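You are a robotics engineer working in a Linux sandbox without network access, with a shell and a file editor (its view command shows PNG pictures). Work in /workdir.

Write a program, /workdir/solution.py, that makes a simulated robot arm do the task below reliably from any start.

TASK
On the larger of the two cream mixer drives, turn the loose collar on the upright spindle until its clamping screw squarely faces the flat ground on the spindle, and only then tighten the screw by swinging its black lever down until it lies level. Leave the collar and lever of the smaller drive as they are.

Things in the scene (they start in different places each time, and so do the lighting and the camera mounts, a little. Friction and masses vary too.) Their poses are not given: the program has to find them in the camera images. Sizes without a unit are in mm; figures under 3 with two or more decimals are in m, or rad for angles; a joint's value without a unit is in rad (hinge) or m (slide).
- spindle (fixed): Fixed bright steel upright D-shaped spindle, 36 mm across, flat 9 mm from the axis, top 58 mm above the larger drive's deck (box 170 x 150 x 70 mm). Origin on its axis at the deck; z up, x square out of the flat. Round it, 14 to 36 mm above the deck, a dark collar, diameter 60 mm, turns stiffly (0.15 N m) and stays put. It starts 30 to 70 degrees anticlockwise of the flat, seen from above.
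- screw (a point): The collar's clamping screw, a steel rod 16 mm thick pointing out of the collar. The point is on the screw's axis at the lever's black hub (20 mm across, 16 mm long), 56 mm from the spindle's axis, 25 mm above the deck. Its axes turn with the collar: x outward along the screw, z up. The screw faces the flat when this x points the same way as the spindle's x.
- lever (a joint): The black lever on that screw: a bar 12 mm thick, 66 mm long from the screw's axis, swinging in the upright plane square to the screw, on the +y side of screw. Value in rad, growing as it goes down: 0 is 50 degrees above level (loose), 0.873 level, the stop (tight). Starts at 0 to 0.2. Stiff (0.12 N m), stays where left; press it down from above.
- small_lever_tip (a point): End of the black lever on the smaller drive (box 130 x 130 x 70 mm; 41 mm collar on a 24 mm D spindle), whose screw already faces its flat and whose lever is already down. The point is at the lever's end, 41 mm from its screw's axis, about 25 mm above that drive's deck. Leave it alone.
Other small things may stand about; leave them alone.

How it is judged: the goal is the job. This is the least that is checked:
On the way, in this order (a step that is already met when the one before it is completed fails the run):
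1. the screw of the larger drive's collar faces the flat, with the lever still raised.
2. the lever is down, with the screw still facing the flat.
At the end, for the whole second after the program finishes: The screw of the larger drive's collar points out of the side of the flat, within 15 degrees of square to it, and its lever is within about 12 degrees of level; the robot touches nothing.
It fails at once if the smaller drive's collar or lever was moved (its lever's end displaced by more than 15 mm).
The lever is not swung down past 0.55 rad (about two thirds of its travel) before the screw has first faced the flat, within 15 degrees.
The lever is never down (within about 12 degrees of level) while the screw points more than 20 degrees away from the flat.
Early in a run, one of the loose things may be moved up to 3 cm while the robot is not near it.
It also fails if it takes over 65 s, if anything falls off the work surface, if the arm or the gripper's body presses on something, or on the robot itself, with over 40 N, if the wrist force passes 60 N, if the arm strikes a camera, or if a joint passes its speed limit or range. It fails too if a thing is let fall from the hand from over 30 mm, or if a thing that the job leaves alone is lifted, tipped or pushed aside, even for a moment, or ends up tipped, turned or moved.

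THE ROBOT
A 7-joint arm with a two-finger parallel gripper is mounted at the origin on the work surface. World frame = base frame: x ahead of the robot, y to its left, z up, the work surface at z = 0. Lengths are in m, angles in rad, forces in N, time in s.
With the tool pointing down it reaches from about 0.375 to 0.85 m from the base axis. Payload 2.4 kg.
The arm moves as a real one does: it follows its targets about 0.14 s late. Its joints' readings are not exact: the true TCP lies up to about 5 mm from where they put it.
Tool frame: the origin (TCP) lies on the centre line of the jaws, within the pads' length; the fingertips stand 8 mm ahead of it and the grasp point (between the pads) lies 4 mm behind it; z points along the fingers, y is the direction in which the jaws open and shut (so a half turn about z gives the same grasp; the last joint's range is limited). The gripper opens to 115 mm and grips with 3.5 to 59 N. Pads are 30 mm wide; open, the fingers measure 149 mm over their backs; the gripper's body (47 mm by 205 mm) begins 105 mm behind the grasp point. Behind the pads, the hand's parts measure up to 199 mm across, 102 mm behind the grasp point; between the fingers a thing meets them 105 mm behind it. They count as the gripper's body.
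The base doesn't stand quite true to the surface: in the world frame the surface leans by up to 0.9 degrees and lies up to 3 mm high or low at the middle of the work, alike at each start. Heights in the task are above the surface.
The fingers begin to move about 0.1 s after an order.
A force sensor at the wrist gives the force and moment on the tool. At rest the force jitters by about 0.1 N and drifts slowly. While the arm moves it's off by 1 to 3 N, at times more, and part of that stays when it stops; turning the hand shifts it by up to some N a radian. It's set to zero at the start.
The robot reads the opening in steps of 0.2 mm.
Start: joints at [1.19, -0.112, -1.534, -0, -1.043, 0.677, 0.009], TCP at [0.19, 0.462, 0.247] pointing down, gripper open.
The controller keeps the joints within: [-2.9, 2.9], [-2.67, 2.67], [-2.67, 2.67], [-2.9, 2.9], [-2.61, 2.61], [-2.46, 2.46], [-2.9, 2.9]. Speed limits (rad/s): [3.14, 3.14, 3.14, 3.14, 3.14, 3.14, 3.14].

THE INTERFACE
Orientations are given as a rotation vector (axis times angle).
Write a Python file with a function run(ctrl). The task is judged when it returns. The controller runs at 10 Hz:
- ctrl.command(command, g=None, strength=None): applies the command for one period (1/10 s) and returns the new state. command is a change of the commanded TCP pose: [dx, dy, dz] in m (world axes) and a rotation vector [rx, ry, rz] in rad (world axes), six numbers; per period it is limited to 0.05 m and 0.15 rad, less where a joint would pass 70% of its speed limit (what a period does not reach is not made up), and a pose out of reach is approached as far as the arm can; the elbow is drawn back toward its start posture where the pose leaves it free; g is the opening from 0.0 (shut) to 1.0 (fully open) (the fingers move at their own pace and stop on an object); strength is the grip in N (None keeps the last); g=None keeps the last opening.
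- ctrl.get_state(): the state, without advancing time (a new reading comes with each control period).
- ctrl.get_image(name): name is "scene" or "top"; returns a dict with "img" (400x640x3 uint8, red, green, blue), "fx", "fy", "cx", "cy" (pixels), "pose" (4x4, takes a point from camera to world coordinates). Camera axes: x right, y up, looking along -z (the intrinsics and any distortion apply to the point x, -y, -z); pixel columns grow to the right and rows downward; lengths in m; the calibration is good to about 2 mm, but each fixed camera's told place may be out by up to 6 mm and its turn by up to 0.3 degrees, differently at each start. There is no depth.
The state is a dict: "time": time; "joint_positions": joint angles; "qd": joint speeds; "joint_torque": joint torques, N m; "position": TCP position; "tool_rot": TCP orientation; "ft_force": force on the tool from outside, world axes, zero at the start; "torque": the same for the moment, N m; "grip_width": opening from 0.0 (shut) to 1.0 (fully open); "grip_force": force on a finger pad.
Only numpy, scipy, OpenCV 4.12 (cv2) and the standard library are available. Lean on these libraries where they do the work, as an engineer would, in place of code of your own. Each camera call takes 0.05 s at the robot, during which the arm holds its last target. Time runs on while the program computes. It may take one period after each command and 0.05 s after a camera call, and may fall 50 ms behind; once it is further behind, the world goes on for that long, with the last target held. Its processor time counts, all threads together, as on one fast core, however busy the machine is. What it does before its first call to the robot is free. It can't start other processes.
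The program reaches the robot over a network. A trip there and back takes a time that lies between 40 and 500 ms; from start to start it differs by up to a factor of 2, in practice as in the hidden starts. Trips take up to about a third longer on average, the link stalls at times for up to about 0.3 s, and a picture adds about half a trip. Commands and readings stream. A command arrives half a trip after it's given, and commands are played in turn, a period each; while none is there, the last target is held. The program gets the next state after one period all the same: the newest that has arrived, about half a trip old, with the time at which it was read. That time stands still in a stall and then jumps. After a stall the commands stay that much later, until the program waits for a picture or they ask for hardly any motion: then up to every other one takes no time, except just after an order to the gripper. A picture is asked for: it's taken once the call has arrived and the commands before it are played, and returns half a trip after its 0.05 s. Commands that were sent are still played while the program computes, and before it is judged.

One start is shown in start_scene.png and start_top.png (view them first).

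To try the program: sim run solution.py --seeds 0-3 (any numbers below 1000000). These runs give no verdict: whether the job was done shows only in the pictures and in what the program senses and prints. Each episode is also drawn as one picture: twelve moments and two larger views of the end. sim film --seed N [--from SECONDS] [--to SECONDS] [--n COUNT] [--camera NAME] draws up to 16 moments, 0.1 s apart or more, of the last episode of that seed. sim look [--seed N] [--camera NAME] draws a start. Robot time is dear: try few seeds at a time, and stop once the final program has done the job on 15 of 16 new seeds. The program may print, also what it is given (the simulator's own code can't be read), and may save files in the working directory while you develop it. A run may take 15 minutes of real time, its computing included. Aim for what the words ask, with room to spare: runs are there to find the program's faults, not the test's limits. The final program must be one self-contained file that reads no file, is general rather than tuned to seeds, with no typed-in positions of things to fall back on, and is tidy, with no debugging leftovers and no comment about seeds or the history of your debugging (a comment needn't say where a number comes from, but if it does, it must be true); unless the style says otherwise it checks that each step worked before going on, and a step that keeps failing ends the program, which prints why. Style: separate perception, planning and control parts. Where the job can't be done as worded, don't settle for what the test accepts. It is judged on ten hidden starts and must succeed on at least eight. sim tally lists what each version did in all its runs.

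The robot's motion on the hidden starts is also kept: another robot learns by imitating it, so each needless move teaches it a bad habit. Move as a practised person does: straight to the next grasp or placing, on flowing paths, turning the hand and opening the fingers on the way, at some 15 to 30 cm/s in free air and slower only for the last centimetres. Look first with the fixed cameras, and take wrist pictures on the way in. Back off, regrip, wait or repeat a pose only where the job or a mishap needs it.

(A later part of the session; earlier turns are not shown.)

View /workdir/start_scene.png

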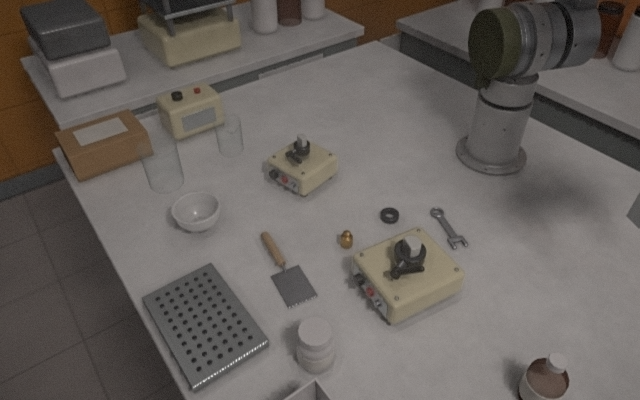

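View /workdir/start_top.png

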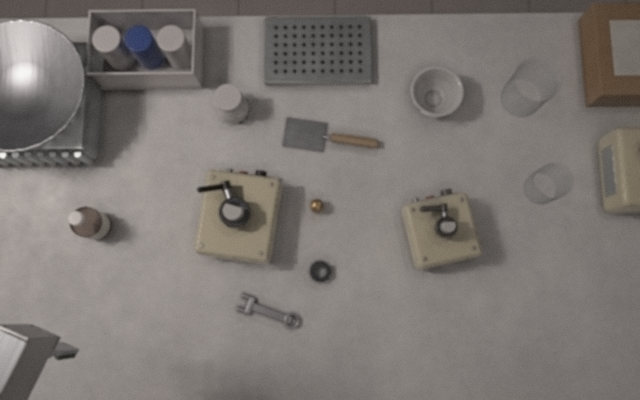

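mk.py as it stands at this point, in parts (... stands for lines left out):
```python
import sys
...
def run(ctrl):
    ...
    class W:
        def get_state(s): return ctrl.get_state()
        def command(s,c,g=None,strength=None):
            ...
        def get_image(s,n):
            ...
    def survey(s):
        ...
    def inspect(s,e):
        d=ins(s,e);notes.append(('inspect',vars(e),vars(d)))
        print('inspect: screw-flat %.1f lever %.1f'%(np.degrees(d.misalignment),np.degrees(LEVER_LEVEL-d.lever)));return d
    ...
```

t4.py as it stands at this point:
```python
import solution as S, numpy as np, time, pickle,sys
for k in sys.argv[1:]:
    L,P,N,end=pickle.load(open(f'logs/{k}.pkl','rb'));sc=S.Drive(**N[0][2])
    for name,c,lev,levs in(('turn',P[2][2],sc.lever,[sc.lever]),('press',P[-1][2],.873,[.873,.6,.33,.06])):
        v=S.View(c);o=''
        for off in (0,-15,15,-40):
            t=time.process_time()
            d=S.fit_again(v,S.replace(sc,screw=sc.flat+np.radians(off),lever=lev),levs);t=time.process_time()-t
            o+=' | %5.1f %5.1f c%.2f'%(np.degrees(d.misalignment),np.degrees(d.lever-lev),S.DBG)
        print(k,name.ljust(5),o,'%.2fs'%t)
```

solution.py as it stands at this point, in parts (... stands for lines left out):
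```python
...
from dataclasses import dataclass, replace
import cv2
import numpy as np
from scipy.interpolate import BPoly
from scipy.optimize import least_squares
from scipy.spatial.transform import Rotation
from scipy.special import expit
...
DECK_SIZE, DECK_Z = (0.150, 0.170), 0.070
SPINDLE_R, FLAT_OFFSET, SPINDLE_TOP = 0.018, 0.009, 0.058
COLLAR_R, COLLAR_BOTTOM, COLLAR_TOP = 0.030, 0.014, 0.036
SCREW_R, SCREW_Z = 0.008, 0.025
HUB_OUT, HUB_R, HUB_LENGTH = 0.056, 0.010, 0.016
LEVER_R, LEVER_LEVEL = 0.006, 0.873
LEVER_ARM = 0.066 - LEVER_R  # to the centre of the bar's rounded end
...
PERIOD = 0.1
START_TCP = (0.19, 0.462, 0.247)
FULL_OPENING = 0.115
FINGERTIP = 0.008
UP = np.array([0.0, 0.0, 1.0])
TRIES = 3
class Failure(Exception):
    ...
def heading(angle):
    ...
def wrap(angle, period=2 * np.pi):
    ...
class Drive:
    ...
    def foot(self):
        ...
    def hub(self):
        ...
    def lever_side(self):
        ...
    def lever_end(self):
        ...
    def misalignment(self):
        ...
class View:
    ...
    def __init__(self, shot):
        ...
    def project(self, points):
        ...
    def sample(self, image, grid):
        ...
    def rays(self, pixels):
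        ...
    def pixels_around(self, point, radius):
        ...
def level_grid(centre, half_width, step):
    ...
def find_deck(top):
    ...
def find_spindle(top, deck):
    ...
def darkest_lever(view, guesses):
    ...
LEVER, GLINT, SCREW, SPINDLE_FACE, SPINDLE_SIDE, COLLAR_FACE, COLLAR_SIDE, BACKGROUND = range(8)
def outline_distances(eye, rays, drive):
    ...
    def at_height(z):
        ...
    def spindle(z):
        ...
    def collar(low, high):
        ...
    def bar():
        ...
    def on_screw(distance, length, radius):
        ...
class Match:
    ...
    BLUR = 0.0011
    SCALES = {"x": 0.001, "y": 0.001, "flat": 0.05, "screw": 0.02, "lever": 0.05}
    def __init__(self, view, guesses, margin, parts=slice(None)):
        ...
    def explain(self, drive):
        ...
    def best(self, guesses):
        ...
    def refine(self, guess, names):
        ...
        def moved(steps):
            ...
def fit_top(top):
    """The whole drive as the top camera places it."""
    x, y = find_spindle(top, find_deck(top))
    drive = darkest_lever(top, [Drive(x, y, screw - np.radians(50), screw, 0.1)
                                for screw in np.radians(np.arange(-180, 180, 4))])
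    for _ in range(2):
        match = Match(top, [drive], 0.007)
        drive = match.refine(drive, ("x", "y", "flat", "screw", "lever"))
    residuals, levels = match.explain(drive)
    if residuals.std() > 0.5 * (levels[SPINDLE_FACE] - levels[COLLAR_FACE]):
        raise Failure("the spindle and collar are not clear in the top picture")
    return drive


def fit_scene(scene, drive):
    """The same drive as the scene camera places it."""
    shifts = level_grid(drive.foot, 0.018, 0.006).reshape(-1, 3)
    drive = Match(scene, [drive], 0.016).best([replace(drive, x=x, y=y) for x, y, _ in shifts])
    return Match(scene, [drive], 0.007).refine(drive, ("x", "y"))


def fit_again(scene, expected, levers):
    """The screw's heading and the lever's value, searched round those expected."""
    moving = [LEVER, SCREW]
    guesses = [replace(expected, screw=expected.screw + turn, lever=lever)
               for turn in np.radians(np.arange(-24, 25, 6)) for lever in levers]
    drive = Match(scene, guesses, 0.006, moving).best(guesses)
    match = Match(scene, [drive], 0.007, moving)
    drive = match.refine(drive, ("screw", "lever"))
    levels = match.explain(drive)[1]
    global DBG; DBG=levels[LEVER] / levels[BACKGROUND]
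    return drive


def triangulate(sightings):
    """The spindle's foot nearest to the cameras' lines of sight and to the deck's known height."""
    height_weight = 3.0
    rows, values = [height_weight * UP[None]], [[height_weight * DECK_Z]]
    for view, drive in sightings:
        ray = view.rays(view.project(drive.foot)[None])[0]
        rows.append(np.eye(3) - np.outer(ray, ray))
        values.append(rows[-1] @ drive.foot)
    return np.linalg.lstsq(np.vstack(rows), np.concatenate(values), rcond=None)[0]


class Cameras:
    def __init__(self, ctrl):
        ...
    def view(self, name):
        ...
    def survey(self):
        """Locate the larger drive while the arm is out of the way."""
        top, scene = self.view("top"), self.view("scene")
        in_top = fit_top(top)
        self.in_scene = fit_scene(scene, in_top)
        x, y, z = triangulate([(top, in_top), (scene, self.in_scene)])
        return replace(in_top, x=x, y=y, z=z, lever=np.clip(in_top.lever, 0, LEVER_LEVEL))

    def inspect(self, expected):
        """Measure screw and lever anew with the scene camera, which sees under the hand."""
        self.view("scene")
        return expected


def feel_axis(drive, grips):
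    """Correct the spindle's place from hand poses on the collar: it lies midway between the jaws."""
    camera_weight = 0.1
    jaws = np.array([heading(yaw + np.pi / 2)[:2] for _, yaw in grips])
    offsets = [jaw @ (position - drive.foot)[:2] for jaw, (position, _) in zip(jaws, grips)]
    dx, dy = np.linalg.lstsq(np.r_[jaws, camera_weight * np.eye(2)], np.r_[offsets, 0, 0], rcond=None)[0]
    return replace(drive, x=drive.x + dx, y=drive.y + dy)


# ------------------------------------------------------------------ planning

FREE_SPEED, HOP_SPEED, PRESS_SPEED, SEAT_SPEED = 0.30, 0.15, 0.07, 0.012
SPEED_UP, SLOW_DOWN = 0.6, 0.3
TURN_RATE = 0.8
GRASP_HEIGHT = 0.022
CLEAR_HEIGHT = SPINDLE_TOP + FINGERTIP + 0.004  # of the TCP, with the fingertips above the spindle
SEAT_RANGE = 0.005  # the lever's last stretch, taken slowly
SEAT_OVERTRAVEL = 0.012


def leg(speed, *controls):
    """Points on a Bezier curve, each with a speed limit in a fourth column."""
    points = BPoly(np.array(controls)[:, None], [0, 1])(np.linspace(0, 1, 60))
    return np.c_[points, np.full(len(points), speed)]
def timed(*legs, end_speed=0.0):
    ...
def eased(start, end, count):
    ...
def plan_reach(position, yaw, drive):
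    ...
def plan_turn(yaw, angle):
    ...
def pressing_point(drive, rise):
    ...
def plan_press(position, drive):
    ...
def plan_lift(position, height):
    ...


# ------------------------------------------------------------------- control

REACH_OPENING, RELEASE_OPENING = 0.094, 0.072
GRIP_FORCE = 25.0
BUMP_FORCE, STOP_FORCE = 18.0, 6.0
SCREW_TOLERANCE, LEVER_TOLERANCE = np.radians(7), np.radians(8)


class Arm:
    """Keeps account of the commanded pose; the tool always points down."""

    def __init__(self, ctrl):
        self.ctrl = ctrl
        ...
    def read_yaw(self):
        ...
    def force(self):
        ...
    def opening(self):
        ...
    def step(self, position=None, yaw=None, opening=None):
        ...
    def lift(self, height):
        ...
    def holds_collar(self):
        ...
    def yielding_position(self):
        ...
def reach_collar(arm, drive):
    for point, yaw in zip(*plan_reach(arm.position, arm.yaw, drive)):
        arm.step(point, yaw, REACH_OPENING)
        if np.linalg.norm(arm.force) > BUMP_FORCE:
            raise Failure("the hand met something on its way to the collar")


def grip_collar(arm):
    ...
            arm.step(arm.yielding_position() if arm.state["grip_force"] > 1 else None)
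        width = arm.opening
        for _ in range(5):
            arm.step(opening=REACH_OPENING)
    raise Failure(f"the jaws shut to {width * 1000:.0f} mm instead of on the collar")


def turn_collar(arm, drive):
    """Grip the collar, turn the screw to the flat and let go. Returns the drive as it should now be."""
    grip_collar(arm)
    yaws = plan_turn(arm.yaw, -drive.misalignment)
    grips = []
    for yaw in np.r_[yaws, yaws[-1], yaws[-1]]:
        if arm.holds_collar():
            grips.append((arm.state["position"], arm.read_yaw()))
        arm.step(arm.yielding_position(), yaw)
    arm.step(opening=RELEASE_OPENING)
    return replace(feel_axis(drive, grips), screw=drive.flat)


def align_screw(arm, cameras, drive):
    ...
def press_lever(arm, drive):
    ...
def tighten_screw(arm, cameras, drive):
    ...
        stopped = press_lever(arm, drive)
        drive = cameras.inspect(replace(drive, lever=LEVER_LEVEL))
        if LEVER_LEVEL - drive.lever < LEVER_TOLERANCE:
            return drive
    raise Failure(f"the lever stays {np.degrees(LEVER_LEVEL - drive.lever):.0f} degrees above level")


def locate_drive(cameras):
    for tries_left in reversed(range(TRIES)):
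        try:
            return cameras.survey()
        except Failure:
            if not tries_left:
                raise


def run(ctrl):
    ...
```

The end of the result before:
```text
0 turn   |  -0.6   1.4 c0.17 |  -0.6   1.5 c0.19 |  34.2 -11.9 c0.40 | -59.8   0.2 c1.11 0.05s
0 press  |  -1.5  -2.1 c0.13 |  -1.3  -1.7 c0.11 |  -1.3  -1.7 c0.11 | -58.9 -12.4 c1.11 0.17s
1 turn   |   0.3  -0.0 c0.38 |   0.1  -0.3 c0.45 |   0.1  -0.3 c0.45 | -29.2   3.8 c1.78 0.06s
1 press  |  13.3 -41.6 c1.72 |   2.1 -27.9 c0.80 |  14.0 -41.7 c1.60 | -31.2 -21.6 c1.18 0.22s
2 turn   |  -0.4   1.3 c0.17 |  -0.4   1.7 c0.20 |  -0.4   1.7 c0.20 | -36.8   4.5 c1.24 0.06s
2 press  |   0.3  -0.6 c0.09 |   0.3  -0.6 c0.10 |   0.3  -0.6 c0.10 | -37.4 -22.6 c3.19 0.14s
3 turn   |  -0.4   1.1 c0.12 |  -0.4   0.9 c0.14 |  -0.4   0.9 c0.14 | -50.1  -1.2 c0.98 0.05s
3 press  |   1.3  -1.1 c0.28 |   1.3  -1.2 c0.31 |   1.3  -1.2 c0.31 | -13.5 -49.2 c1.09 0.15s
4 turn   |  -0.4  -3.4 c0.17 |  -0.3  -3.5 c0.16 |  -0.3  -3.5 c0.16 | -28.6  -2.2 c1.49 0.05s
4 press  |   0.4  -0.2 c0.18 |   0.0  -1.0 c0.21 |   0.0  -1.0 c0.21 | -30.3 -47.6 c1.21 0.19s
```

```bash
cd /workdir; python3 - <<'E'
s=open('solution.py').read()
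def sub(a,b,new):
    global s
    i=s.index(a);j=s.index(b,i);s=s[:i]+new+s[j:]
sub("def fit_again","def triangulate",'''def fit_lever(scene, guess):
    """Screw and lever fitted near a guess; None unless the lever stands out dark there."""
    match = Match(scene, [guess], 0.007, [LEVER, SCREW])
    drive = match.refine(guess, ("screw", "lever"))
    levels = match.explain(drive)[1]
    return drive if abs(levels[LEVER]) < 0.55 * levels[BACKGROUND] else None


def search_lever(scene, expected):
    """Screw and lever fitted where they are expected or, failing that, round about."""
    drive = fit_lever(scene, expected)
    if drive:
        return drive
    guesses = [replace(expected, screw=expected.screw + turn, lever=lever)
               for turn in np.radians(np.arange(-24, 25, 6)) for lever in np.arange(expected.lever, -0.1, -0.27)]
    return fit_lever(scene, Match(scene, guesses, 0.006, [LEVER, SCREW]).best(guesses))


''')
sub("    def inspect","def feel_axis",'''    def inspect(self, expected):
        """Measure screw and lever anew with the scene camera, which sees under the hand; None if unclear."""
        seen = search_lever(self.view("scene"), replace(self.in_scene, screw=expected.screw, lever=expected.lever))
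        return seen and replace(expected, screw=seen.screw, lever=np.clip(seen.lever, 0, LEVER_LEVEL))


''')
s=s.replace("SEAT_RANGE = 0.005","SEAT_RANGE = 0.007").replace("SEAT_OVERTRAVEL = 0.012","SEAT_OVERTRAVEL = 0.010  # beyond the stop's expected place\nLIFT_OFF = 0.11  # uncovers the lever for the scene camera")
s=s.replace('''SCREW_TOLERANCE, LEVER_TOLERANCE = np.radians(7), np.radians(8)
''','''STOP_WINDOW = 0.012  # the stop is expected within this of its calculated height
TURN_TOLERANCE, SCREW_LIMIT, LEVER_TOLERANCE = np.radians([6, 12, 7])
''')
s=s.replace('''        if np.linalg.norm(arm.force) > BUMP_FORCE:
''','''        if np.linalg.norm(arm.force) > BUMP_FORCE:
            arm.lift(0.05)
''')
sub("def turn_collar","def locate_drive",'''def turn_collar(arm, angle):
    """Turn the gripped collar and let go. Returns the hand's poses on it, and whether the grip held."""
    yaws = plan_turn(arm.yaw, angle)
    grips, held = [], True
    for yaw in np.r_[yaws, yaws[-1]]:  # one period more, as the arm lags
        if arm.holds_collar():
            grips.append((arm.state["position"], arm.read_yaw()))
            arm.step(arm.yielding_position(), yaw)
        else:
            held = False
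            arm.step(yaw=yaw)
    arm.step(opening=RELEASE_OPENING)
    return grips, held


def align_screw(arm, cameras, drive):
    reach_collar(arm, drive)
    for _ in range(TRIES):
        grip_collar(arm)
        grips, held = turn_collar(arm, -drive.misalignment)
        expected = replace(feel_axis(drive, grips), screw=drive.flat)
        seen = cameras.inspect(expected)
        if not seen:
            if not held:
                raise Failure("the grip on the collar was lost and the screw can't be seen")
            print("The screw is unclear in the picture; going by the hand's turn, as the grip held.")
        drive = seen or expected
        if abs(drive.misalignment) < TURN_TOLERANCE:
            return drive
        arm.step()  # a fresh reading, with the jaws open
    raise Failure(f"the screw stays {np.degrees(drive.misalignment):.0f} degrees off the flat")


def press_lever(arm, drive):
    """Press the lever until something resists, and lift off. Tells whether that was its stop."""
    stop_height = pressing_point(drive, 0.0)[2]
    forces, opening, at_stop = [], None, False
    for point in plan_press(arm.position, drive):
        if point[2] > drive.z + CLEAR_HEIGHT:
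            opening = 0.0
        arm.step(point, opening=opening)
        if opening is None:
            continue
        forces.append(arm.force[2])
        load = forces[-1] - np.median(forces)
        at_stop = load > STOP_FORCE and abs(arm.state["position"][2] - stop_height) < STOP_WINDOW
        if at_stop or load > BUMP_FORCE:
            break
    arm.lift(LIFT_OFF)
    return at_stop


def tighten_screw(arm, cameras, drive):
    for _ in range(TRIES):
        at_stop = press_lever(arm, drive)
        expected = replace(drive, lever=LEVER_LEVEL)
        seen = cameras.inspect(expected)
        if not seen and at_stop:
            print("The lever is unclear in the picture; going by the stop that was felt.")
            return expected
        drive = seen or drive
        if abs(drive.misalignment) > SCREW_LIMIT:
            raise Failure(f"pressing left the screw {np.degrees(drive.misalignment):.0f} degrees off the flat")
        if LEVER_LEVEL - drive.lever < LEVER_TOLERANCE:
            return drive
    raise Failure("the lever does not come down to level")


''')
s=s.replace("""    if drive:
        return drive
    guesses""","""    if drive:
        return drive
    levers = np.arange(expected.lever, -0.1, -0.27)
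    guesses""").replace("for lever in np.arange(expected.lever, -0.1, -0.27)]","for lever in levers]")
s=s.replace('''        seen = search_lever(self.view("scene"), replace(self.in_scene, screw=expected.screw, lever=expected.lever))
''','''        guess = replace(self.in_scene, screw=expected.screw, lever=expected.lever)
        seen = search_lever(self.view("scene"), guess)
''')
open('solution.py','w').write(s)
m=open('mk.py').read()
m=m.replace("vars(e),vars(d)))","vars(e),d and vars(d)))").replace("print('inspect: screw-flat %.1f lever %.1f'%(np.degrees(d.misalignment),np.degrees(LEVER_LEVEL-d.lever)))","print('inspect:',d and 'screw-flat %.1f lever %.1f'%(np.degrees(d.misalignment),np.degrees(LEVER_LEVEL-d.lever)))")
open('mk.py','w').write(m)
E
cat > t4.py <<'E'
import solution as S, numpy as np, time, pickle,sys
for k in sys.argv[1:]:
    L,P,N,end=pickle.load(open(f'logs/{k}.pkl','rb'));sc=S.Drive(**N[0][2])
    for name,c,lev in(('turn',P[2][2],max(sc.lever,0)),('press',P[-1][2],.873),('notdown',P[2][2],.873)):
        v=S.View(c);o=''
        for off in (0,-8,8,-15,15,-40):
            d=S.search_lever(v,S.replace(sc,screw=sc.flat+np.radians(off),lever=lev))
            o+=' | %5.1f %5.1f'%(np.degrees(d.misalignment),np.degrees(.873-d.lever)) if d else ' |     None   '
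        print(k,name.ljust(7),o)
E
OMP_NUM_THREADS=1 python3 t4.py 0 1 2 3 4
python3 mk.py "d=replace(d,x=d.x-.006,y=d.y-.006)"; sim run dev.py --seeds 9
python3 mk.py "d=replace(d,screw=d.screw-.21)"; sim run dev.py --seeds 10
```

```text
0 turn     |  -0.6  48.9 |  -0.3  49.0 |  -1.2  49.3 |  -0.6  48.9 |  34.0  62.0 |     None   
0 press    |  -1.5   2.1 |  -1.9   3.1 |  -1.9   2.4 |  -1.3   1.7 |  -1.3   1.7 |     None   
0 notdown  |   0.4  16.7 |   0.1  16.7 |  -0.2  17.7 |   0.4  13.7 |  30.0  57.0 |     None   
1 turn     |   0.3  40.4 |   0.2  49.6 |   0.2  40.5 |   0.2  52.4 |   0.1  40.7 |     None   
1 press    |     None    |     None    |     None    |     None    |     None    |     None   
1 notdown  |   0.4  40.1 |   0.7  40.1 |   0.2  40.2 |   0.5  39.8 |   0.2  40.3 |     None   
2 turn     |  -0.4  41.0 |  -0.6  40.5 |  -0.5  32.3 |   0.0  37.6 |   0.1  32.6 |     None   
2 press    |   0.3   0.6 |   0.6   0.7 |   0.3   0.5 |   0.4   2.2 |   0.3   0.6 |     None   
2 notdown  |  -0.1  32.0 |  -0.1  31.9 |  -0.9  33.0 |  -0.2  31.8 |  -0.3  32.2 |  -0.2  32.6
3 turn     |  -0.4  42.3 |  -0.4  42.2 |  -0.5  42.5 |  -0.4  42.2 |  -0.9  41.1 |     None   
3 press    |   1.3   1.1 |   1.7   0.1 |  15.7  32.9 |   1.3   1.2 |   1.3   1.2 |     None   
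3 notdown  |  -0.1  34.3 |   0.1  34.9 |  10.6  36.2 |  -0.1  34.3 |  -0.5  36.0 |     None   
4 turn     |  -0.4  47.3 |  -0.1  51.4 |  -0.7  48.1 |  -0.3  47.4 |  -0.1  43.8 |     None   
4 press    |   0.4   0.2 |   0.4  -0.5 |  -0.4   0.2 |   0.4  -0.3 |   0.0   1.0 |     None   
4 notdown  |  -0.4  46.0 |  -0.5  47.0 |  -0.3  48.5 |  -0.5  51.1 |  -0.3  48.4 |     None   
seed 9: ran (12.66 s, 0.13 s of it while the program computed)
  peaks (forces smoothed over 0.04 s; joint_speed as a share of its limit): {'wrist_N': 23.58, 'joint_speed': 0.37}
  printed:
    inspect: screw-flat -0.4 lever 46.6
    inspect: screw-flat 0.4 lever 0.9
    Done: screw +0 degrees from square to the flat, lever +1 degrees from level.
    log 9805 t 10.95
seed 9 drawn, picture: /workdir/pics/film_20_9.png
1 run
seed 10: ran (13.97 s, 0.11 s of it while the program computed)
  peaks (forces smoothed over 0.04 s; joint_speed as a share of its limit): {'wrist_N': 19.57, 'joint_speed': 0.33}
  printed:
    inspect: screw-flat 11.7 lever 47.9
    inspect: screw-flat -0.1 lever 48.3
    inspect: screw-flat 0.3 lever 0.5
    Done: screw +0 degrees from square to the flat, lever +1 degrees from level.
    log 3882 t 12.2083
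seed 10 drawn, picture: /workdir/pics/film_21_10.png
1 run
```

```bash
cd /workdir; python3 - <<'E'
s=open('solution.py').read()
s=s.replace('''        drive = seen or expected
''','''        drive = replace(expected, screw=seen.screw) if seen else expected
''')
s=s.replace('''        drive = seen or drive
        if abs(drive.misalignment) > SCREW_LIMIT:
            raise Failure(f"pressing left the screw {np.degrees(drive.misalignment):.0f} degrees off the flat")
        if LEVER_LEVEL - drive.lever < LEVER_TOLERANCE:
            return drive
''','''        if not seen:
            continue
        if abs(seen.misalignment) > SCREW_LIMIT:
            raise Failure(f"pressing left the screw {np.degrees(seen.misalignment):.0f} degrees off the flat")
        if LEVER_LEVEL - seen.lever < LEVER_TOLERANCE:
            return seen
''')
s=s.replace("GRASP_HEIGHT = 0.022","GRASP_HEIGHT = 0.022  # of the TCP above the deck")
s=s.replace("SPEED_UP, SLOW_DOWN = 0.6, 0.3","SPEED_UP, SLOW_DOWN = 0.6, 0.3  # m/s^2").replace("TURN_RATE = 0.8","TURN_RATE = 0.8  # rad/s, on average")
open('solution.py','w').write(s)
E
sed -n '255,600p' solution.py; sim run solution.py --seeds 100-105
```

```text
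                                for screw in np.radians(np.arange(-180, 180, 4))])
    for _ in range(2):
        match = Match(top, [drive], 0.007)
        drive = match.refine(drive, ("x", "y", "flat", "screw", "lever"))
    residuals, levels = match.explain(drive)
    if residuals.std() > 0.5 * (levels[SPINDLE_FACE] - levels[COLLAR_FACE]):
        raise Failure("the spindle and collar are not clear in the top picture")
    return drive


def fit_scene(scene, drive):
    """The same drive as the scene camera places it."""
    shifts = level_grid(drive.foot, 0.018, 0.006).reshape(-1, 3)
    drive = Match(scene, [drive], 0.016).best([replace(drive, x=x, y=y) for x, y, _ in shifts])
    return Match(scene, [drive], 0.007).refine(drive, ("x", "y"))


def fit_lever(scene, guess):
    """Screw and lever fitted near a guess; None unless the lever stands out dark there."""
    match = Match(scene, [guess], 0.007, [LEVER, SCREW])
    drive = match.refine(guess, ("screw", "lever"))
    levels = match.explain(drive)[1]
    return drive if abs(levels[LEVER]) < 0.55 * levels[BACKGROUND] else None


def search_lever(scene, expected):
    """Screw and lever fitted where they are expected or, failing that, round about."""
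    drive = fit_lever(scene, expected)
    if drive:
        return drive
    levers = np.arange(expected.lever, -0.1, -0.27)
    guesses = [replace(expected, screw=expected.screw + turn, lever=lever)
               for turn in np.radians(np.arange(-24, 25, 6)) for lever in levers]
    return fit_lever(scene, Match(scene, guesses, 0.006, [LEVER, SCREW]).best(guesses))


def triangulate(sightings):
    """The spindle's foot nearest to the cameras' lines of sight and to the deck's known height."""
    height_weight = 3.0
    rows, values = [height_weight * UP[None]], [[height_weight * DECK_Z]]
    for view, drive in sightings:
        ray = view.rays(view.project(drive.foot)[None])[0]
        rows.append(np.eye(3) - np.outer(ray, ray))
        values.append(rows[-1] @ drive.foot)
    return np.linalg.lstsq(np.vstack(rows), np.concatenate(values), rcond=None)[0]


class Cameras:
    def __init__(self, ctrl):
        self.ctrl = ctrl
        self.in_scene = None

    def view(self, name):
        return View(self.ctrl.get_image(name))

    def survey(self):
        """Locate the larger drive while the arm is out of the way."""
        top, scene = self.view("top"), self.view("scene")
        in_top = fit_top(top)
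        self.in_scene = fit_scene(scene, in_top)
        x, y, z = triangulate([(top, in_top), (scene, self.in_scene)])
        return replace(in_top, x=x, y=y, z=z, lever=np.clip(in_top.lever, 0, LEVER_LEVEL))

    def inspect(self, expected):
        """Measure screw and lever anew with the scene camera, which sees under the hand; None if unclear."""
        guess = replace(self.in_scene, screw=expected.screw, lever=expected.lever)
        seen = search_lever(self.view("scene"), guess)
        return seen and replace(expected, screw=seen.screw, lever=np.clip(seen.lever, 0, LEVER_LEVEL))


def feel_axis(drive, grips):
    """Correct the spindle's place from hand poses on the collar: it lies midway between the jaws."""
    camera_weight = 0.1
    jaws = np.array([heading(yaw + np.pi / 2)[:2] for _, yaw in grips])
    offsets = [jaw @ (position - drive.foot)[:2] for jaw, (position, _) in zip(jaws, grips)]
    dx, dy = np.linalg.lstsq(np.r_[jaws, camera_weight * np.eye(2)], np.r_[offsets, 0, 0], rcond=None)[0]
    return replace(drive, x=drive.x + dx, y=drive.y + dy)


# ------------------------------------------------------------------ planning

FREE_SPEED, HOP_SPEED, PRESS_SPEED, SEAT_SPEED = 0.30, 0.15, 0.07, 0.012
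SPEED_UP, SLOW_DOWN = 0.6, 0.3  # m/s^2
TURN_RATE = 0.8  # rad/s, on average
GRASP_HEIGHT = 0.022  # of the TCP above the deck
CLEAR_HEIGHT = SPINDLE_TOP + FINGERTIP + 0.004  # of the TCP, with the fingertips above the spindle
SEAT_RANGE = 0.007  # the lever's last stretch, taken slowly
SEAT_OVERTRAVEL = 0.010  # beyond the stop's expected place
LIFT_OFF = 0.11  # uncovers the lever for the scene camera


def leg(speed, *controls):
    """Points on a Bezier curve, each with a speed limit in a fourth column."""
    points = BPoly(np.array(controls)[:, None], [0, 1])(np.linspace(0, 1, 60))
    return np.c_[points, np.full(len(points), speed)]


def timed(*legs, end_speed=0.0):
    """One position for each period along the legs, within their speeds and the accelerations."""
    path = np.vstack(legs)
    path = path[np.r_[True, np.linalg.norm(np.diff(path[:, :3], axis=0), axis=1) > 1e-7]]
    points, squared = path[:, :3], path[:, 3] ** 2
    along = np.r_[0, np.linalg.norm(np.diff(points, axis=0), axis=1).cumsum()]
    squared[0], squared[-1] = 0, end_speed ** 2
    gained, lost = 2 * SPEED_UP * along, 2 * SLOW_DOWN * along
    squared = np.minimum.accumulate(squared - gained) + gained
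    squared = np.minimum.accumulate((squared + lost)[::-1])[::-1] - lost
    speed = np.sqrt(np.maximum(squared, 0))
    times = np.r_[0, (2 * np.diff(along) / (speed[1:] + speed[:-1])).cumsum()]
    ticks = np.linspace(0, times[-1], int(np.ceil(times[-1] / PERIOD)) + 1)[1:]
    return np.stack([np.interp(ticks, times, axis) for axis in points.T], axis=1)


def eased(start, end, count):
    share = np.arange(1, count + 1) / count
    return start + (end - start) * share ** 2 * (3 - 2 * share)


def plan_reach(position, yaw, drive):
    """Over the lever and down astride the collar, the jaws square to the screw."""
    grasp = drive.foot + GRASP_HEIGHT * UP
    corner, descent = drive.foot + 0.14 * UP, drive.foot + 0.075 * UP
    bend = corner + (position - corner) * min(0.12 / np.linalg.norm(position - corner), 0.5)
    points = timed(leg(FREE_SPEED, position, bend), leg(FREE_SPEED, bend, corner, descent),
                   leg(FREE_SPEED, descent, grasp))
    grasp_yaw = yaw + wrap(drive.screw - yaw, np.pi)
    yaws = np.full(len(points), grasp_yaw)
    aloft = np.count_nonzero(points[:, 2] > descent[2] + 0.03)
    yaws[:aloft] = eased(yaw, grasp_yaw, aloft)
    return points, yaws


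def plan_turn(yaw, angle):
    return eased(yaw, yaw + angle, max(5, int(np.ceil(abs(angle) / TURN_RATE / PERIOD))))


def pressing_point(drive, rise):
    """The TCP with the shut fingertips on the lever's end, when that is `rise` above level.

    The hand moves outward a little faster than the end rolls under it. Friction then helps the lever
    down; a hand that lagged would jam on it and drag the collar round.
    """
    lead = 1.25
    inward = LEVER_ARM * (1 - np.cos(rise)) + LEVER_R * rise
    return (drive.hub + (LEVER_ARM + LEVER_R - lead * inward) * drive.lever_side
            + (LEVER_ARM * np.sin(rise) + LEVER_R + FINGERTIP) * UP)


def plan_press(position, drive):
    """Up clear of the spindle, over onto the lever's end, along its arc and on toward the stop."""
    slow_rise = np.arcsin(SEAT_RANGE / LEVER_ARM)
    first_rise = max(LEVER_LEVEL - drive.lever, 2 * slow_rise)
    arc = np.array([pressing_point(drive, rise) for rise in np.linspace(first_rise, slow_rise, 40)])
    level = pressing_point(drive, 0.0)
    clear = np.r_[position[:2], max(position[2], drive.z + CLEAR_HEIGHT)]
    apex = np.r_[position[:2], max(clear[2], arc[0, 2] + 0.04)]
    entry = arc[0] + 0.03 * UP - 0.022 * drive.lever_side
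    return timed(leg(HOP_SPEED, position, clear), leg(HOP_SPEED, clear, apex, entry, arc[0]),
                 np.c_[arc, np.full(len(arc), PRESS_SPEED)],
                 leg(SEAT_SPEED, arc[-1], level, level - SEAT_OVERTRAVEL * UP), end_speed=SEAT_SPEED)


def plan_lift(position, height):
    return timed(leg(HOP_SPEED, position, position + height * UP))


# ------------------------------------------------------------------- control

REACH_OPENING, RELEASE_OPENING = 0.094, 0.072
GRIP_FORCE = 25.0
BUMP_FORCE, STOP_FORCE = 18.0, 6.0
STOP_WINDOW = 0.012  # the stop is expected within this of its calculated height
TURN_TOLERANCE, SCREW_LIMIT, LEVER_TOLERANCE = np.radians([6, 12, 7])


class Arm:
    """Keeps account of the commanded pose; the tool always points down."""

    def __init__(self, ctrl):
        self.ctrl = ctrl
        self.state = ctrl.get_state()
        self.position = np.array(START_TCP)  # the first readings sag below the commanded pose
        self.yaw = self.read_yaw()

    def read_yaw(self):
        x_axis = Rotation.from_rotvec(self.state["tool_rot"]).as_matrix()[:, 0]
        return np.arctan2(x_axis[1], x_axis[0])

    @property
    def force(self):
        return np.asarray(self.state["ft_force"])

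    @property
    def opening(self):
        return self.state["grip_width"] * FULL_OPENING

    def step(self, position=None, yaw=None, opening=None):
        position = self.position if position is None else position
        yaw = self.yaw if yaw is None else yaw
        self.state = self.ctrl.command(np.r_[position - self.position, 0, 0, yaw - self.yaw],
                                       g=None if opening is None else opening / FULL_OPENING,
                                       strength=GRIP_FORCE)
        self.position, self.yaw = position, yaw

    def lift(self, height):
        for point in plan_lift(self.position, height):
            self.step(point)

    def holds_collar(self):
        return self.state["grip_force"] > GRIP_FORCE / 2 and abs(self.opening - 2 * COLLAR_R) < 0.004

    def yielding_position(self):
        """A target that gives way to where the gripped collar has drawn the hand."""
        pull = np.r_[(self.state["position"] - self.position)[:2], 0]
        return self.position + 0.6 * pull


def reach_collar(arm, drive):
    for point, yaw in zip(*plan_reach(arm.position, arm.yaw, drive)):
        arm.step(point, yaw, REACH_OPENING)
        if np.linalg.norm(arm.force) > BUMP_FORCE:
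            arm.lift(0.05)
            raise Failure("the hand met something on its way to the collar")


def grip_collar(arm):
    for _ in range(TRIES):
        arm.step(opening=0.0)
        for _ in range(15):
            if arm.holds_collar():
                return
            arm.step(arm.yielding_position() if arm.state["grip_force"] > 1 else None)
        width = arm.opening
        for _ in range(5):
            arm.step(opening=REACH_OPENING)
    raise Failure(f"the jaws shut to {width * 1000:.0f} mm instead of on the collar")


def turn_collar(arm, angle):
    """Turn the gripped collar and let go. Returns the hand's poses on it, and whether the grip held."""
    yaws = plan_turn(arm.yaw, angle)
    grips, held = [], True
    for yaw in np.r_[yaws, yaws[-1]]:  # one period more, as the arm lags
        if arm.holds_collar():
            grips.append((arm.state["position"], arm.read_yaw()))
            arm.step(arm.yielding_position(), yaw)
        else:
            held = False
            arm.step(yaw=yaw)
    arm.step(opening=RELEASE_OPENING)
    return grips, held


def align_screw(arm, cameras, drive):
    reach_collar(arm, drive)
    for _ in range(TRIES):
        grip_collar(arm)
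        grips, held = turn_collar(arm, -drive.misalignment)
        expected = replace(feel_axis(drive, grips), screw=drive.flat)
        seen = cameras.inspect(expected)
        if not seen:
            if not held:
                raise Failure("the grip on the collar was lost and the screw can't be seen")
            print("The screw is unclear in the picture; going by the hand's turn, as the grip held.")
        drive = replace(expected, screw=seen.screw) if seen else expected
        if abs(drive.misalignment) < TURN_TOLERANCE:
            return drive
        arm.step()  # a fresh reading, with the jaws open
    raise Failure(f"the screw stays {np.degrees(drive.misalignment):.0f} degrees off the flat")


def press_lever(arm, drive):
    """Press the lever until something resists, and lift off. Tells whether that was its stop."""
    stop_height = pressing_point(drive, 0.0)[2]
    forces, opening, at_stop = [], None, False
    for point in plan_press(arm.position, drive):
        if point[2] > drive.z + CLEAR_HEIGHT:
            opening = 0.0
        arm.step(point, opening=opening)
        if opening is None:
            continue
        forces.append(arm.force[2])
        load = forces[-1] - np.median(forces)
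        at_stop = load > STOP_FORCE and abs(arm.state["position"][2] - stop_height) < STOP_WINDOW
        if at_stop or load > BUMP_FORCE:
            break
    arm.lift(LIFT_OFF)
    return at_stop


def tighten_screw(arm, cameras, drive):
    for _ in range(TRIES):
        at_stop = press_lever(arm, drive)
        expected = replace(drive, lever=LEVER_LEVEL)
        seen = cameras.inspect(expected)
        if not seen and at_stop:
            print("The lever is unclear in the picture; going by the stop that was felt.")
            return expected
        if not seen:
            continue
        if abs(seen.misalignment) > SCREW_LIMIT:
            raise Failure(f"pressing left the screw {np.degrees(seen.misalignment):.0f} degrees off the flat")
        if LEVER_LEVEL - seen.lever < LEVER_TOLERANCE:
            return seen
    raise Failure("the lever does not come down to level")


def locate_drive(cameras):
    for tries_left in reversed(range(TRIES)):
        try:
            return cameras.survey()
        except Failure:
            if not tries_left:
                raise


def run(ctrl):
    arm, cameras = Arm(ctrl), Cameras(ctrl)
    try:
        drive = locate_drive(cameras)
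        drive = align_screw(arm, cameras, drive)
        drive = tighten_screw(arm, cameras, drive)
        print(f"Done: screw {np.degrees(drive.misalignment):+.0f} degrees from square to the flat, "
              f"lever {np.degrees(LEVER_LEVEL - drive.lever):+.0f} degrees from level.")
    except Failure as failure:
        print(f"Stopped: {failure}.")
seed 100: ran (11.8 s, 0.17 s of it while the program computed)
  peaks (forces smoothed over 0.04 s; joint_speed as a share of its limit): {'wrist_N': 19.27, 'joint_speed': 0.37}
  printed:
    Done: screw -1 degrees from square to the flat, lever +0 degrees from level.
seed 101: ran (12.72 s, 0.12 s of it while the program computed)
  peaks (forces smoothed over 0.04 s; joint_speed as a share of its limit): {'wrist_N': 27.56, 'joint_speed': 0.35}
  printed:
    Done: screw +2 degrees from square to the flat, lever +0 degrees from level.
seed 102: ran (11.17 s, 0.19 s of it while the program computed)
  peaks (forces smoothed over 0.04 s; joint_speed as a share of its limit): {'wrist_N': 18.58, 'joint_speed': 0.33}
  printed:
    Done: screw +1 degrees from square to the flat, lever +0 degrees from level.
seed 103: ran (12.66 s, 0.09 s of it while the program computed)
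  peaks (forces smoothed over 0.04 s; joint_speed as a share of its limit): {'wrist_N': 22.76, 'joint_speed': 0.33}
  printed:
    Done: screw +1 degrees from square to the flat, lever +0 degrees from level.
seed 104: ran (11.52 s, 0.15 s of it while the program computed)
  peaks (forces smoothed over 0.04 s; joint_speed as a share of its limit): {'wrist_N': 19.27, 'joint_speed': 0.33}
  printed:
    Done: screw +0 degrees from square to the flat, lever +1 degrees from level.
seed 105: ran (11.43 s, 0.16 s of it while the program computed)
  peaks (forces smoothed over 0.04 s; joint_speed as a share of its limit): {'wrist_N': 19.15, 'joint_speed': 0.35}
  printed:
    Done: screw +1 degrees from square to the flat, lever +0 degrees from level.
seed 100 drawn, picture: /workdir/pics/film_27_100.png
seed 101 drawn, picture: /workdir/pics/film_27_101.png
seed 102 drawn, picture: /workdir/pics/film_27_102.png
seed 103 drawn, picture: /workdir/pics/film_27_103.png
seed 104 drawn, picture: /workdir/pics/film_27_104.png
seed 105 drawn, picture: /workdir/pics/film_27_105.png
6 run
```

View /workdir/pics/film_27_101.png

```bash
cd /workdir; sim run solution.py --seeds 106-110 | grep -v -E "printed|drawn"; sim run solution.py --seeds 111-115 | grep -v -E "printed|drawn"; sim tally; python3 - <<'E'
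import cv2,glob,numpy as np
for j in range(2):
    T=[]
    for s in range(100+8*j,108+8*j):
        im=cv2.imread(glob.glob(f'pics/film_*_{s}.png')[0])
        t=np.hstack([im[800:1020,110:490],im[830:1050,760:1100]]); t=cv2.convertScaleAbs(cv2.resize(t,None,fx=1.35,fy=1.35,interpolation=cv2.INTER_CUBIC),alpha=1.4)
        cv2.putText(t,str(s),(5,20),0,.7,(0,255,255),2);T.append(t)
    cv2.imwrite(f'end{j}.png',np.vstack([np.hstack(T[i*2:i*2+2]) for i in range(4)]))
E
```

View /workdir/end0.png

View /workdir/end1.png

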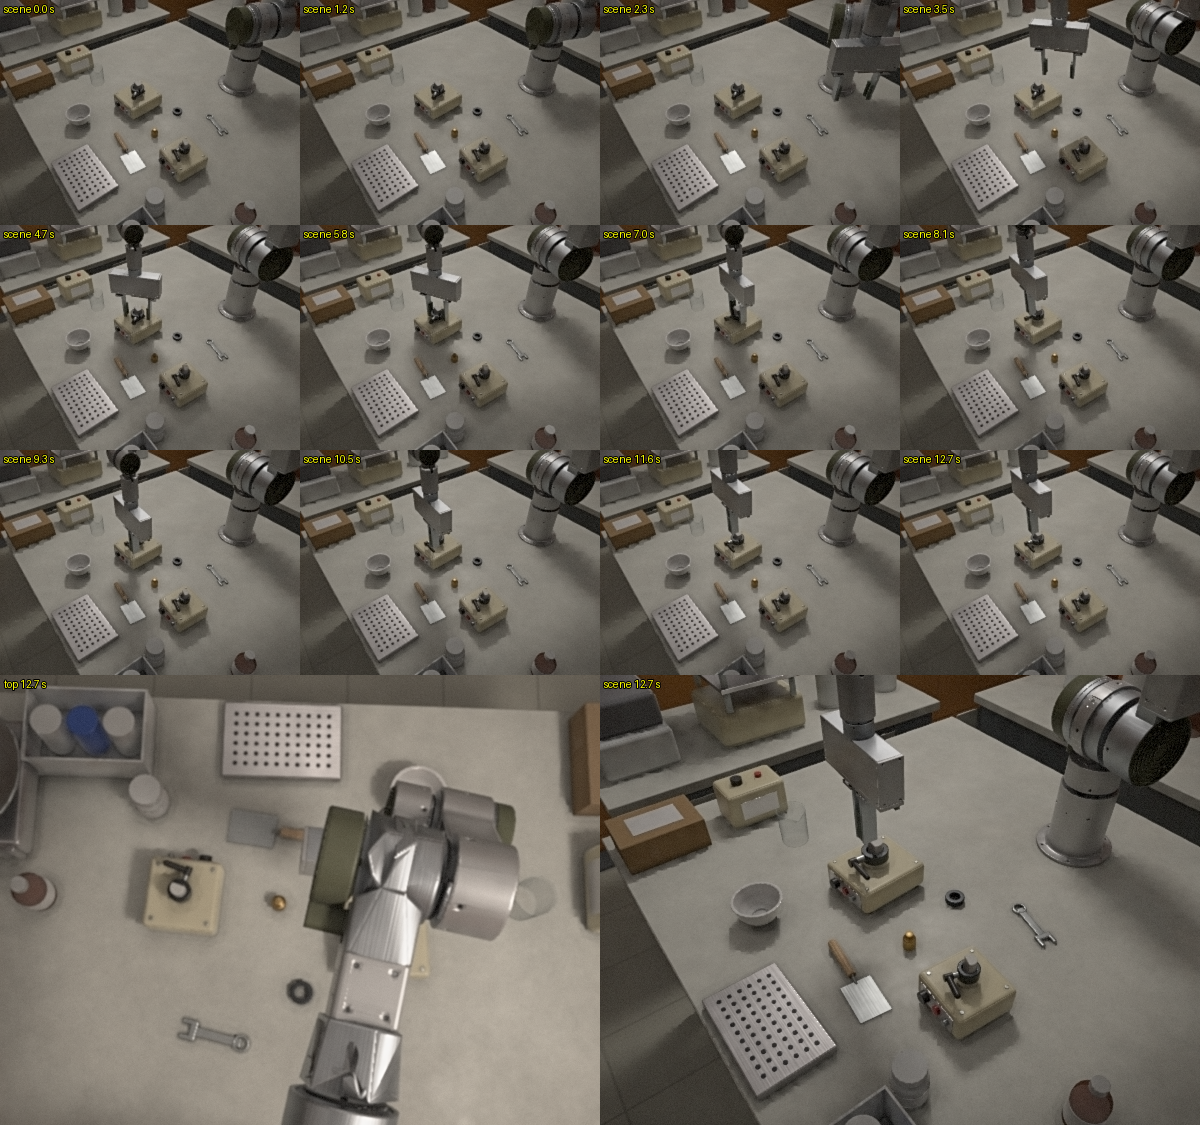

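```text
seed 106: ran (12.96 s, 0.15 s of it while the program computed)
  peaks (forces smoothed over 0.04 s; joint_speed as a share of its limit): {'wrist_N': 18.07, 'joint_speed': 0.34}
    Done: screw +0 degrees from square to the flat, lever +0 degrees from level.
seed 107: ran (11.64 s, 0.15 s of it while the program computed)
  peaks (forces smoothed over 0.04 s; joint_speed as a share of its limit): {'wrist_N': 20.87, 'joint_speed': 0.36}
    Done: screw -1 degrees from square to the flat, lever +0 degrees from level.
seed 108: ran (11.39 s, 0.2 s of it while the program computed)
  peaks (forces smoothed over 0.04 s; joint_speed as a share of its limit): {'wrist_N': 18.05, 'joint_speed': 0.36}
    Done: screw +1 degrees from square to the flat, lever +0 degrees from level.
seed 109: ran (12.83 s, 0.07 s of it while the program computed)
  peaks (forces smoothed over 0.04 s; joint_speed as a share of its limit): {'wrist_N': 23.18, 'joint_speed': 0.35}
    Done: screw +0 degrees from square to the flat, lever +0 degrees from level.
seed 110: ran (12.55 s, 0.13 s of it while the program computed)
  peaks (forces smoothed over 0.04 s; joint_speed as a share of its limit): {'wrist_N': 25.16, 'joint_speed': 0.37}
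    Done: screw +2 degrees from square to the flat, lever +2 degrees from level.
5 run
seed 111: ran (11.6 s, 0.13 s of it while the program computed)
  peaks (forces smoothed over 0.04 s; joint_speed as a share of its limit): {'wrist_N': 19.83, 'joint_speed': 0.37}
    Done: screw +0 degrees from square to the flat, lever +0 degrees from level.
seed 112: ran (12.43 s, 0.42 s of it while the program computed)
  peaks (forces smoothed over 0.04 s; joint_speed as a share of its limit): {'wrist_N': 22.21, 'joint_speed': 0.36}
    Done: screw +2 degrees from square to the flat, lever +0 degrees from level.
seed 113: ran (12.47 s, 0.18 s of it while the program computed)
  peaks (forces smoothed over 0.04 s; joint_speed as a share of its limit): {'wrist_N': 22.56, 'joint_speed': 0.36}
    Done: screw +1 degrees from square to the flat, lever +0 degrees from level.
seed 114: ran (12.27 s, 0.16 s of it while the program computed)
  peaks (forces smoothed over 0.04 s; joint_speed as a share of its limit): {'wrist_N': 24.33, 'joint_speed': 0.34}
    Done: screw +0 degrees from square to the flat, lever +0 degrees from level.
seed 115: ran (12.5 s, 0.15 s of it while the program computed)
  peaks (forces smoothed over 0.04 s; joint_speed as a share of its limit): {'wrist_N': 27.34, 'joint_speed': 0.37}
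    Done: screw +1 degrees from square to the flat, lever +0 degrees from level.
5 run
version 1, grab.py: 12 runs, on seeds 0-11; peak wrist force 1 N, highest fall 0 mm, largest shift of a thing to be left alone 0 mm
version 2, exp1.py: 1 runs, on seeds 0; peak wrist force 23 N, highest fall 0 mm, largest shift of a thing to be left alone 0 mm
version 3, dev.py: 6 runs, on seeds 1,3-4,6-8; peak wrist force 25 N, highest fall 0 mm, largest shift of a thing to be left alone 0 mm
version 4, dev.py: 1 runs, on seeds 9; peak wrist force 24 N, highest fall 0 mm, largest shift of a thing to be left alone 0 mm
version 5, dev.py: 1 runs, on seeds 10; peak wrist force 20 N, highest fall 0 mm, largest shift of a thing to be left alone 0 mm
version 6, solution.py as it stands: 16 runs, on seeds 100-115; peak wrist force 28 N, highest fall 0 mm, largest shift of a thing to be left alone 0 mm
```

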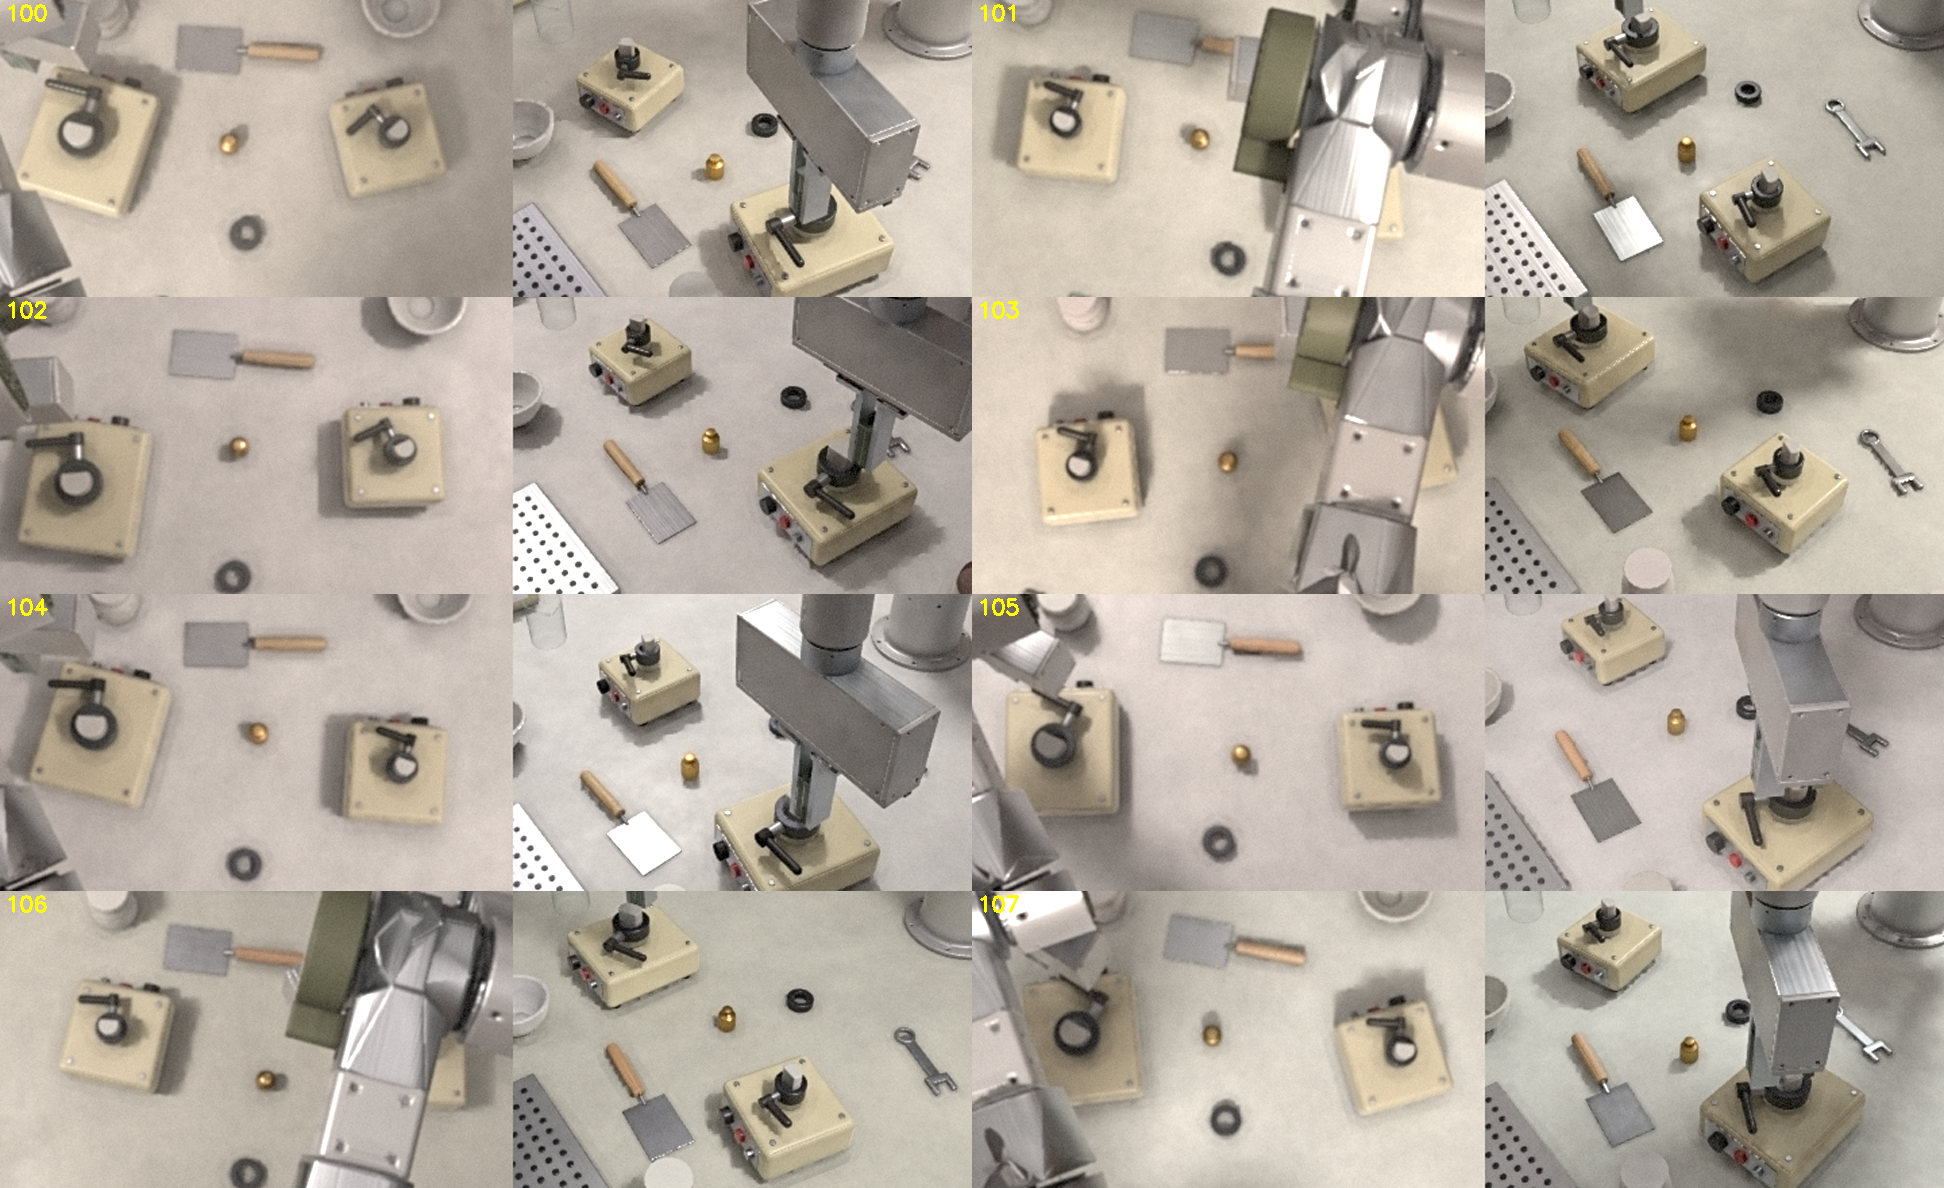

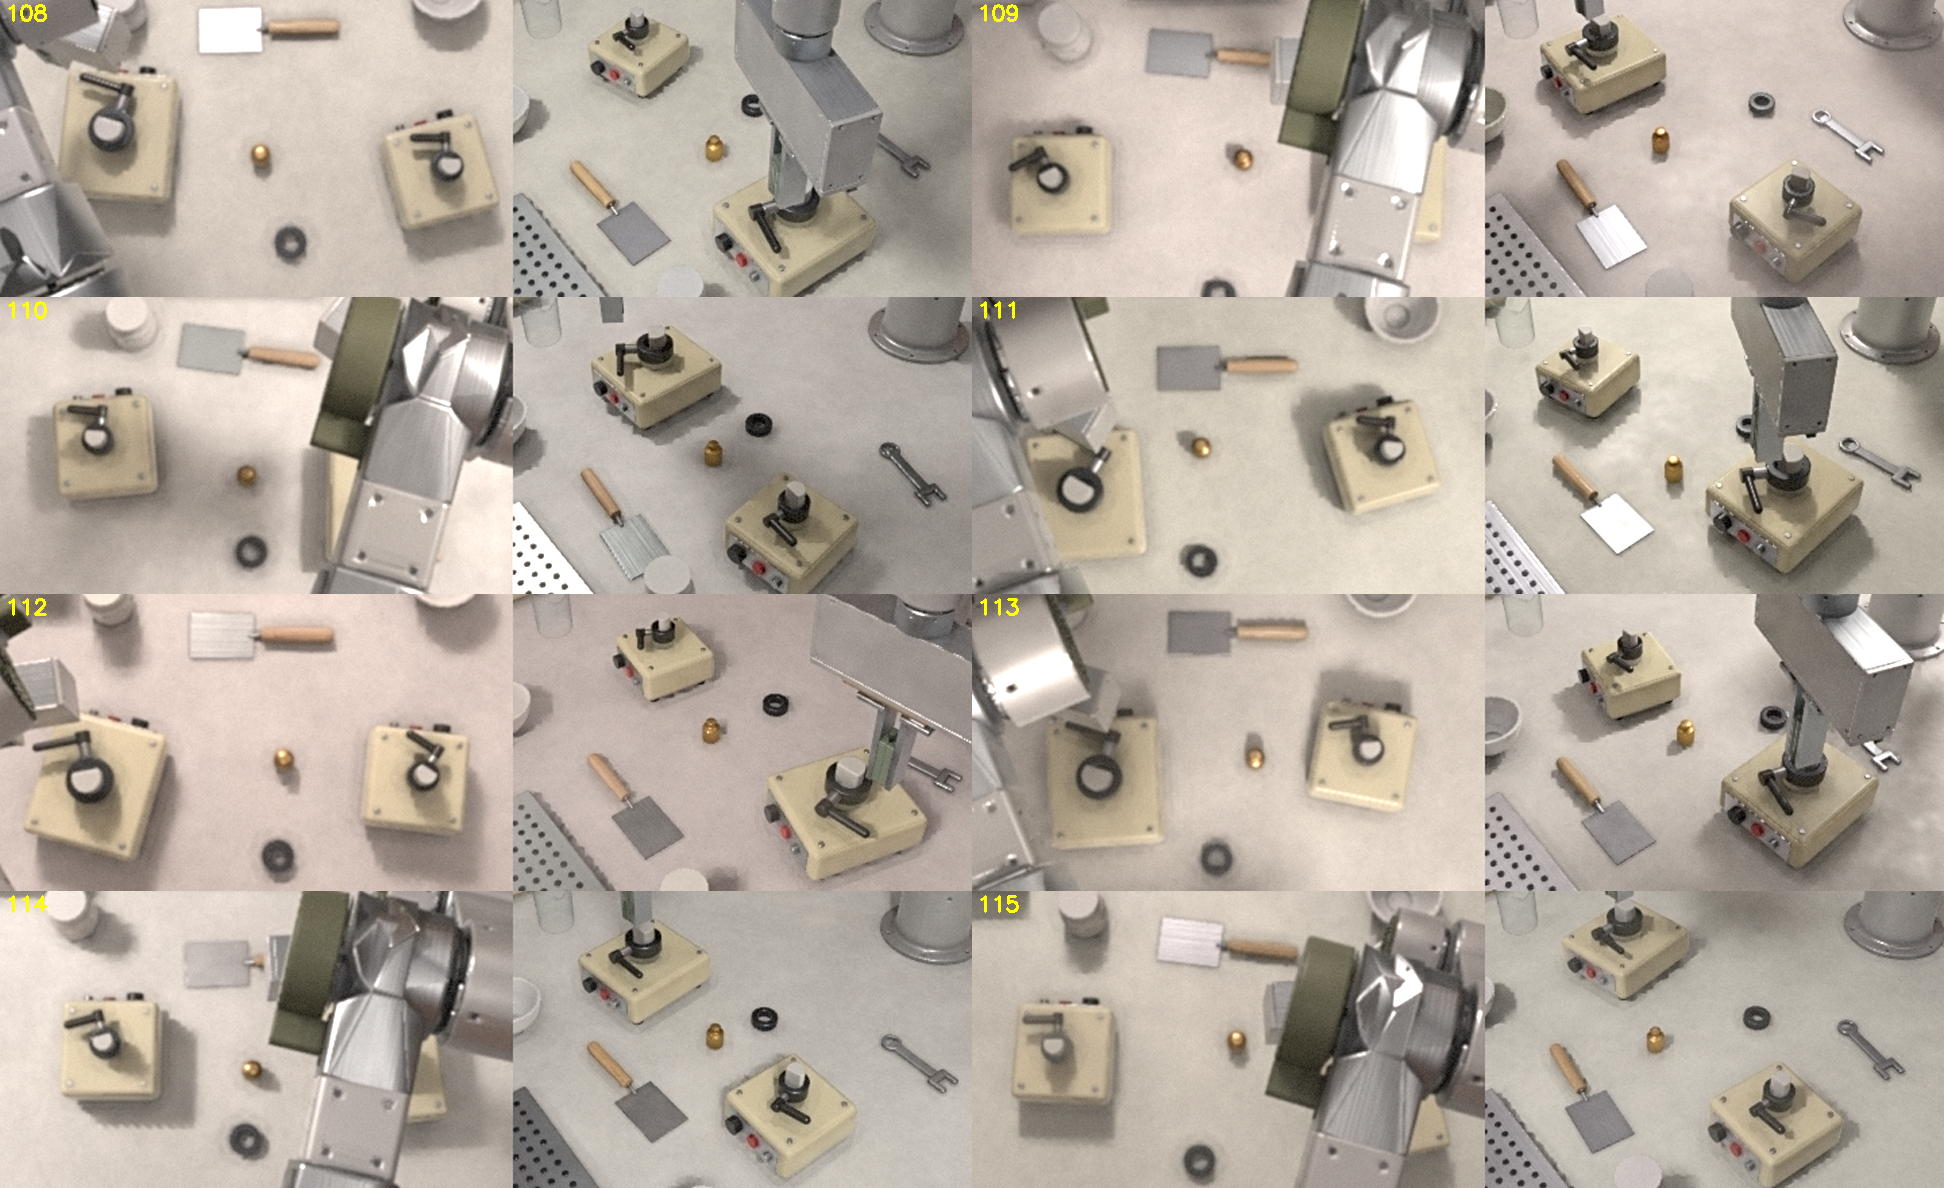

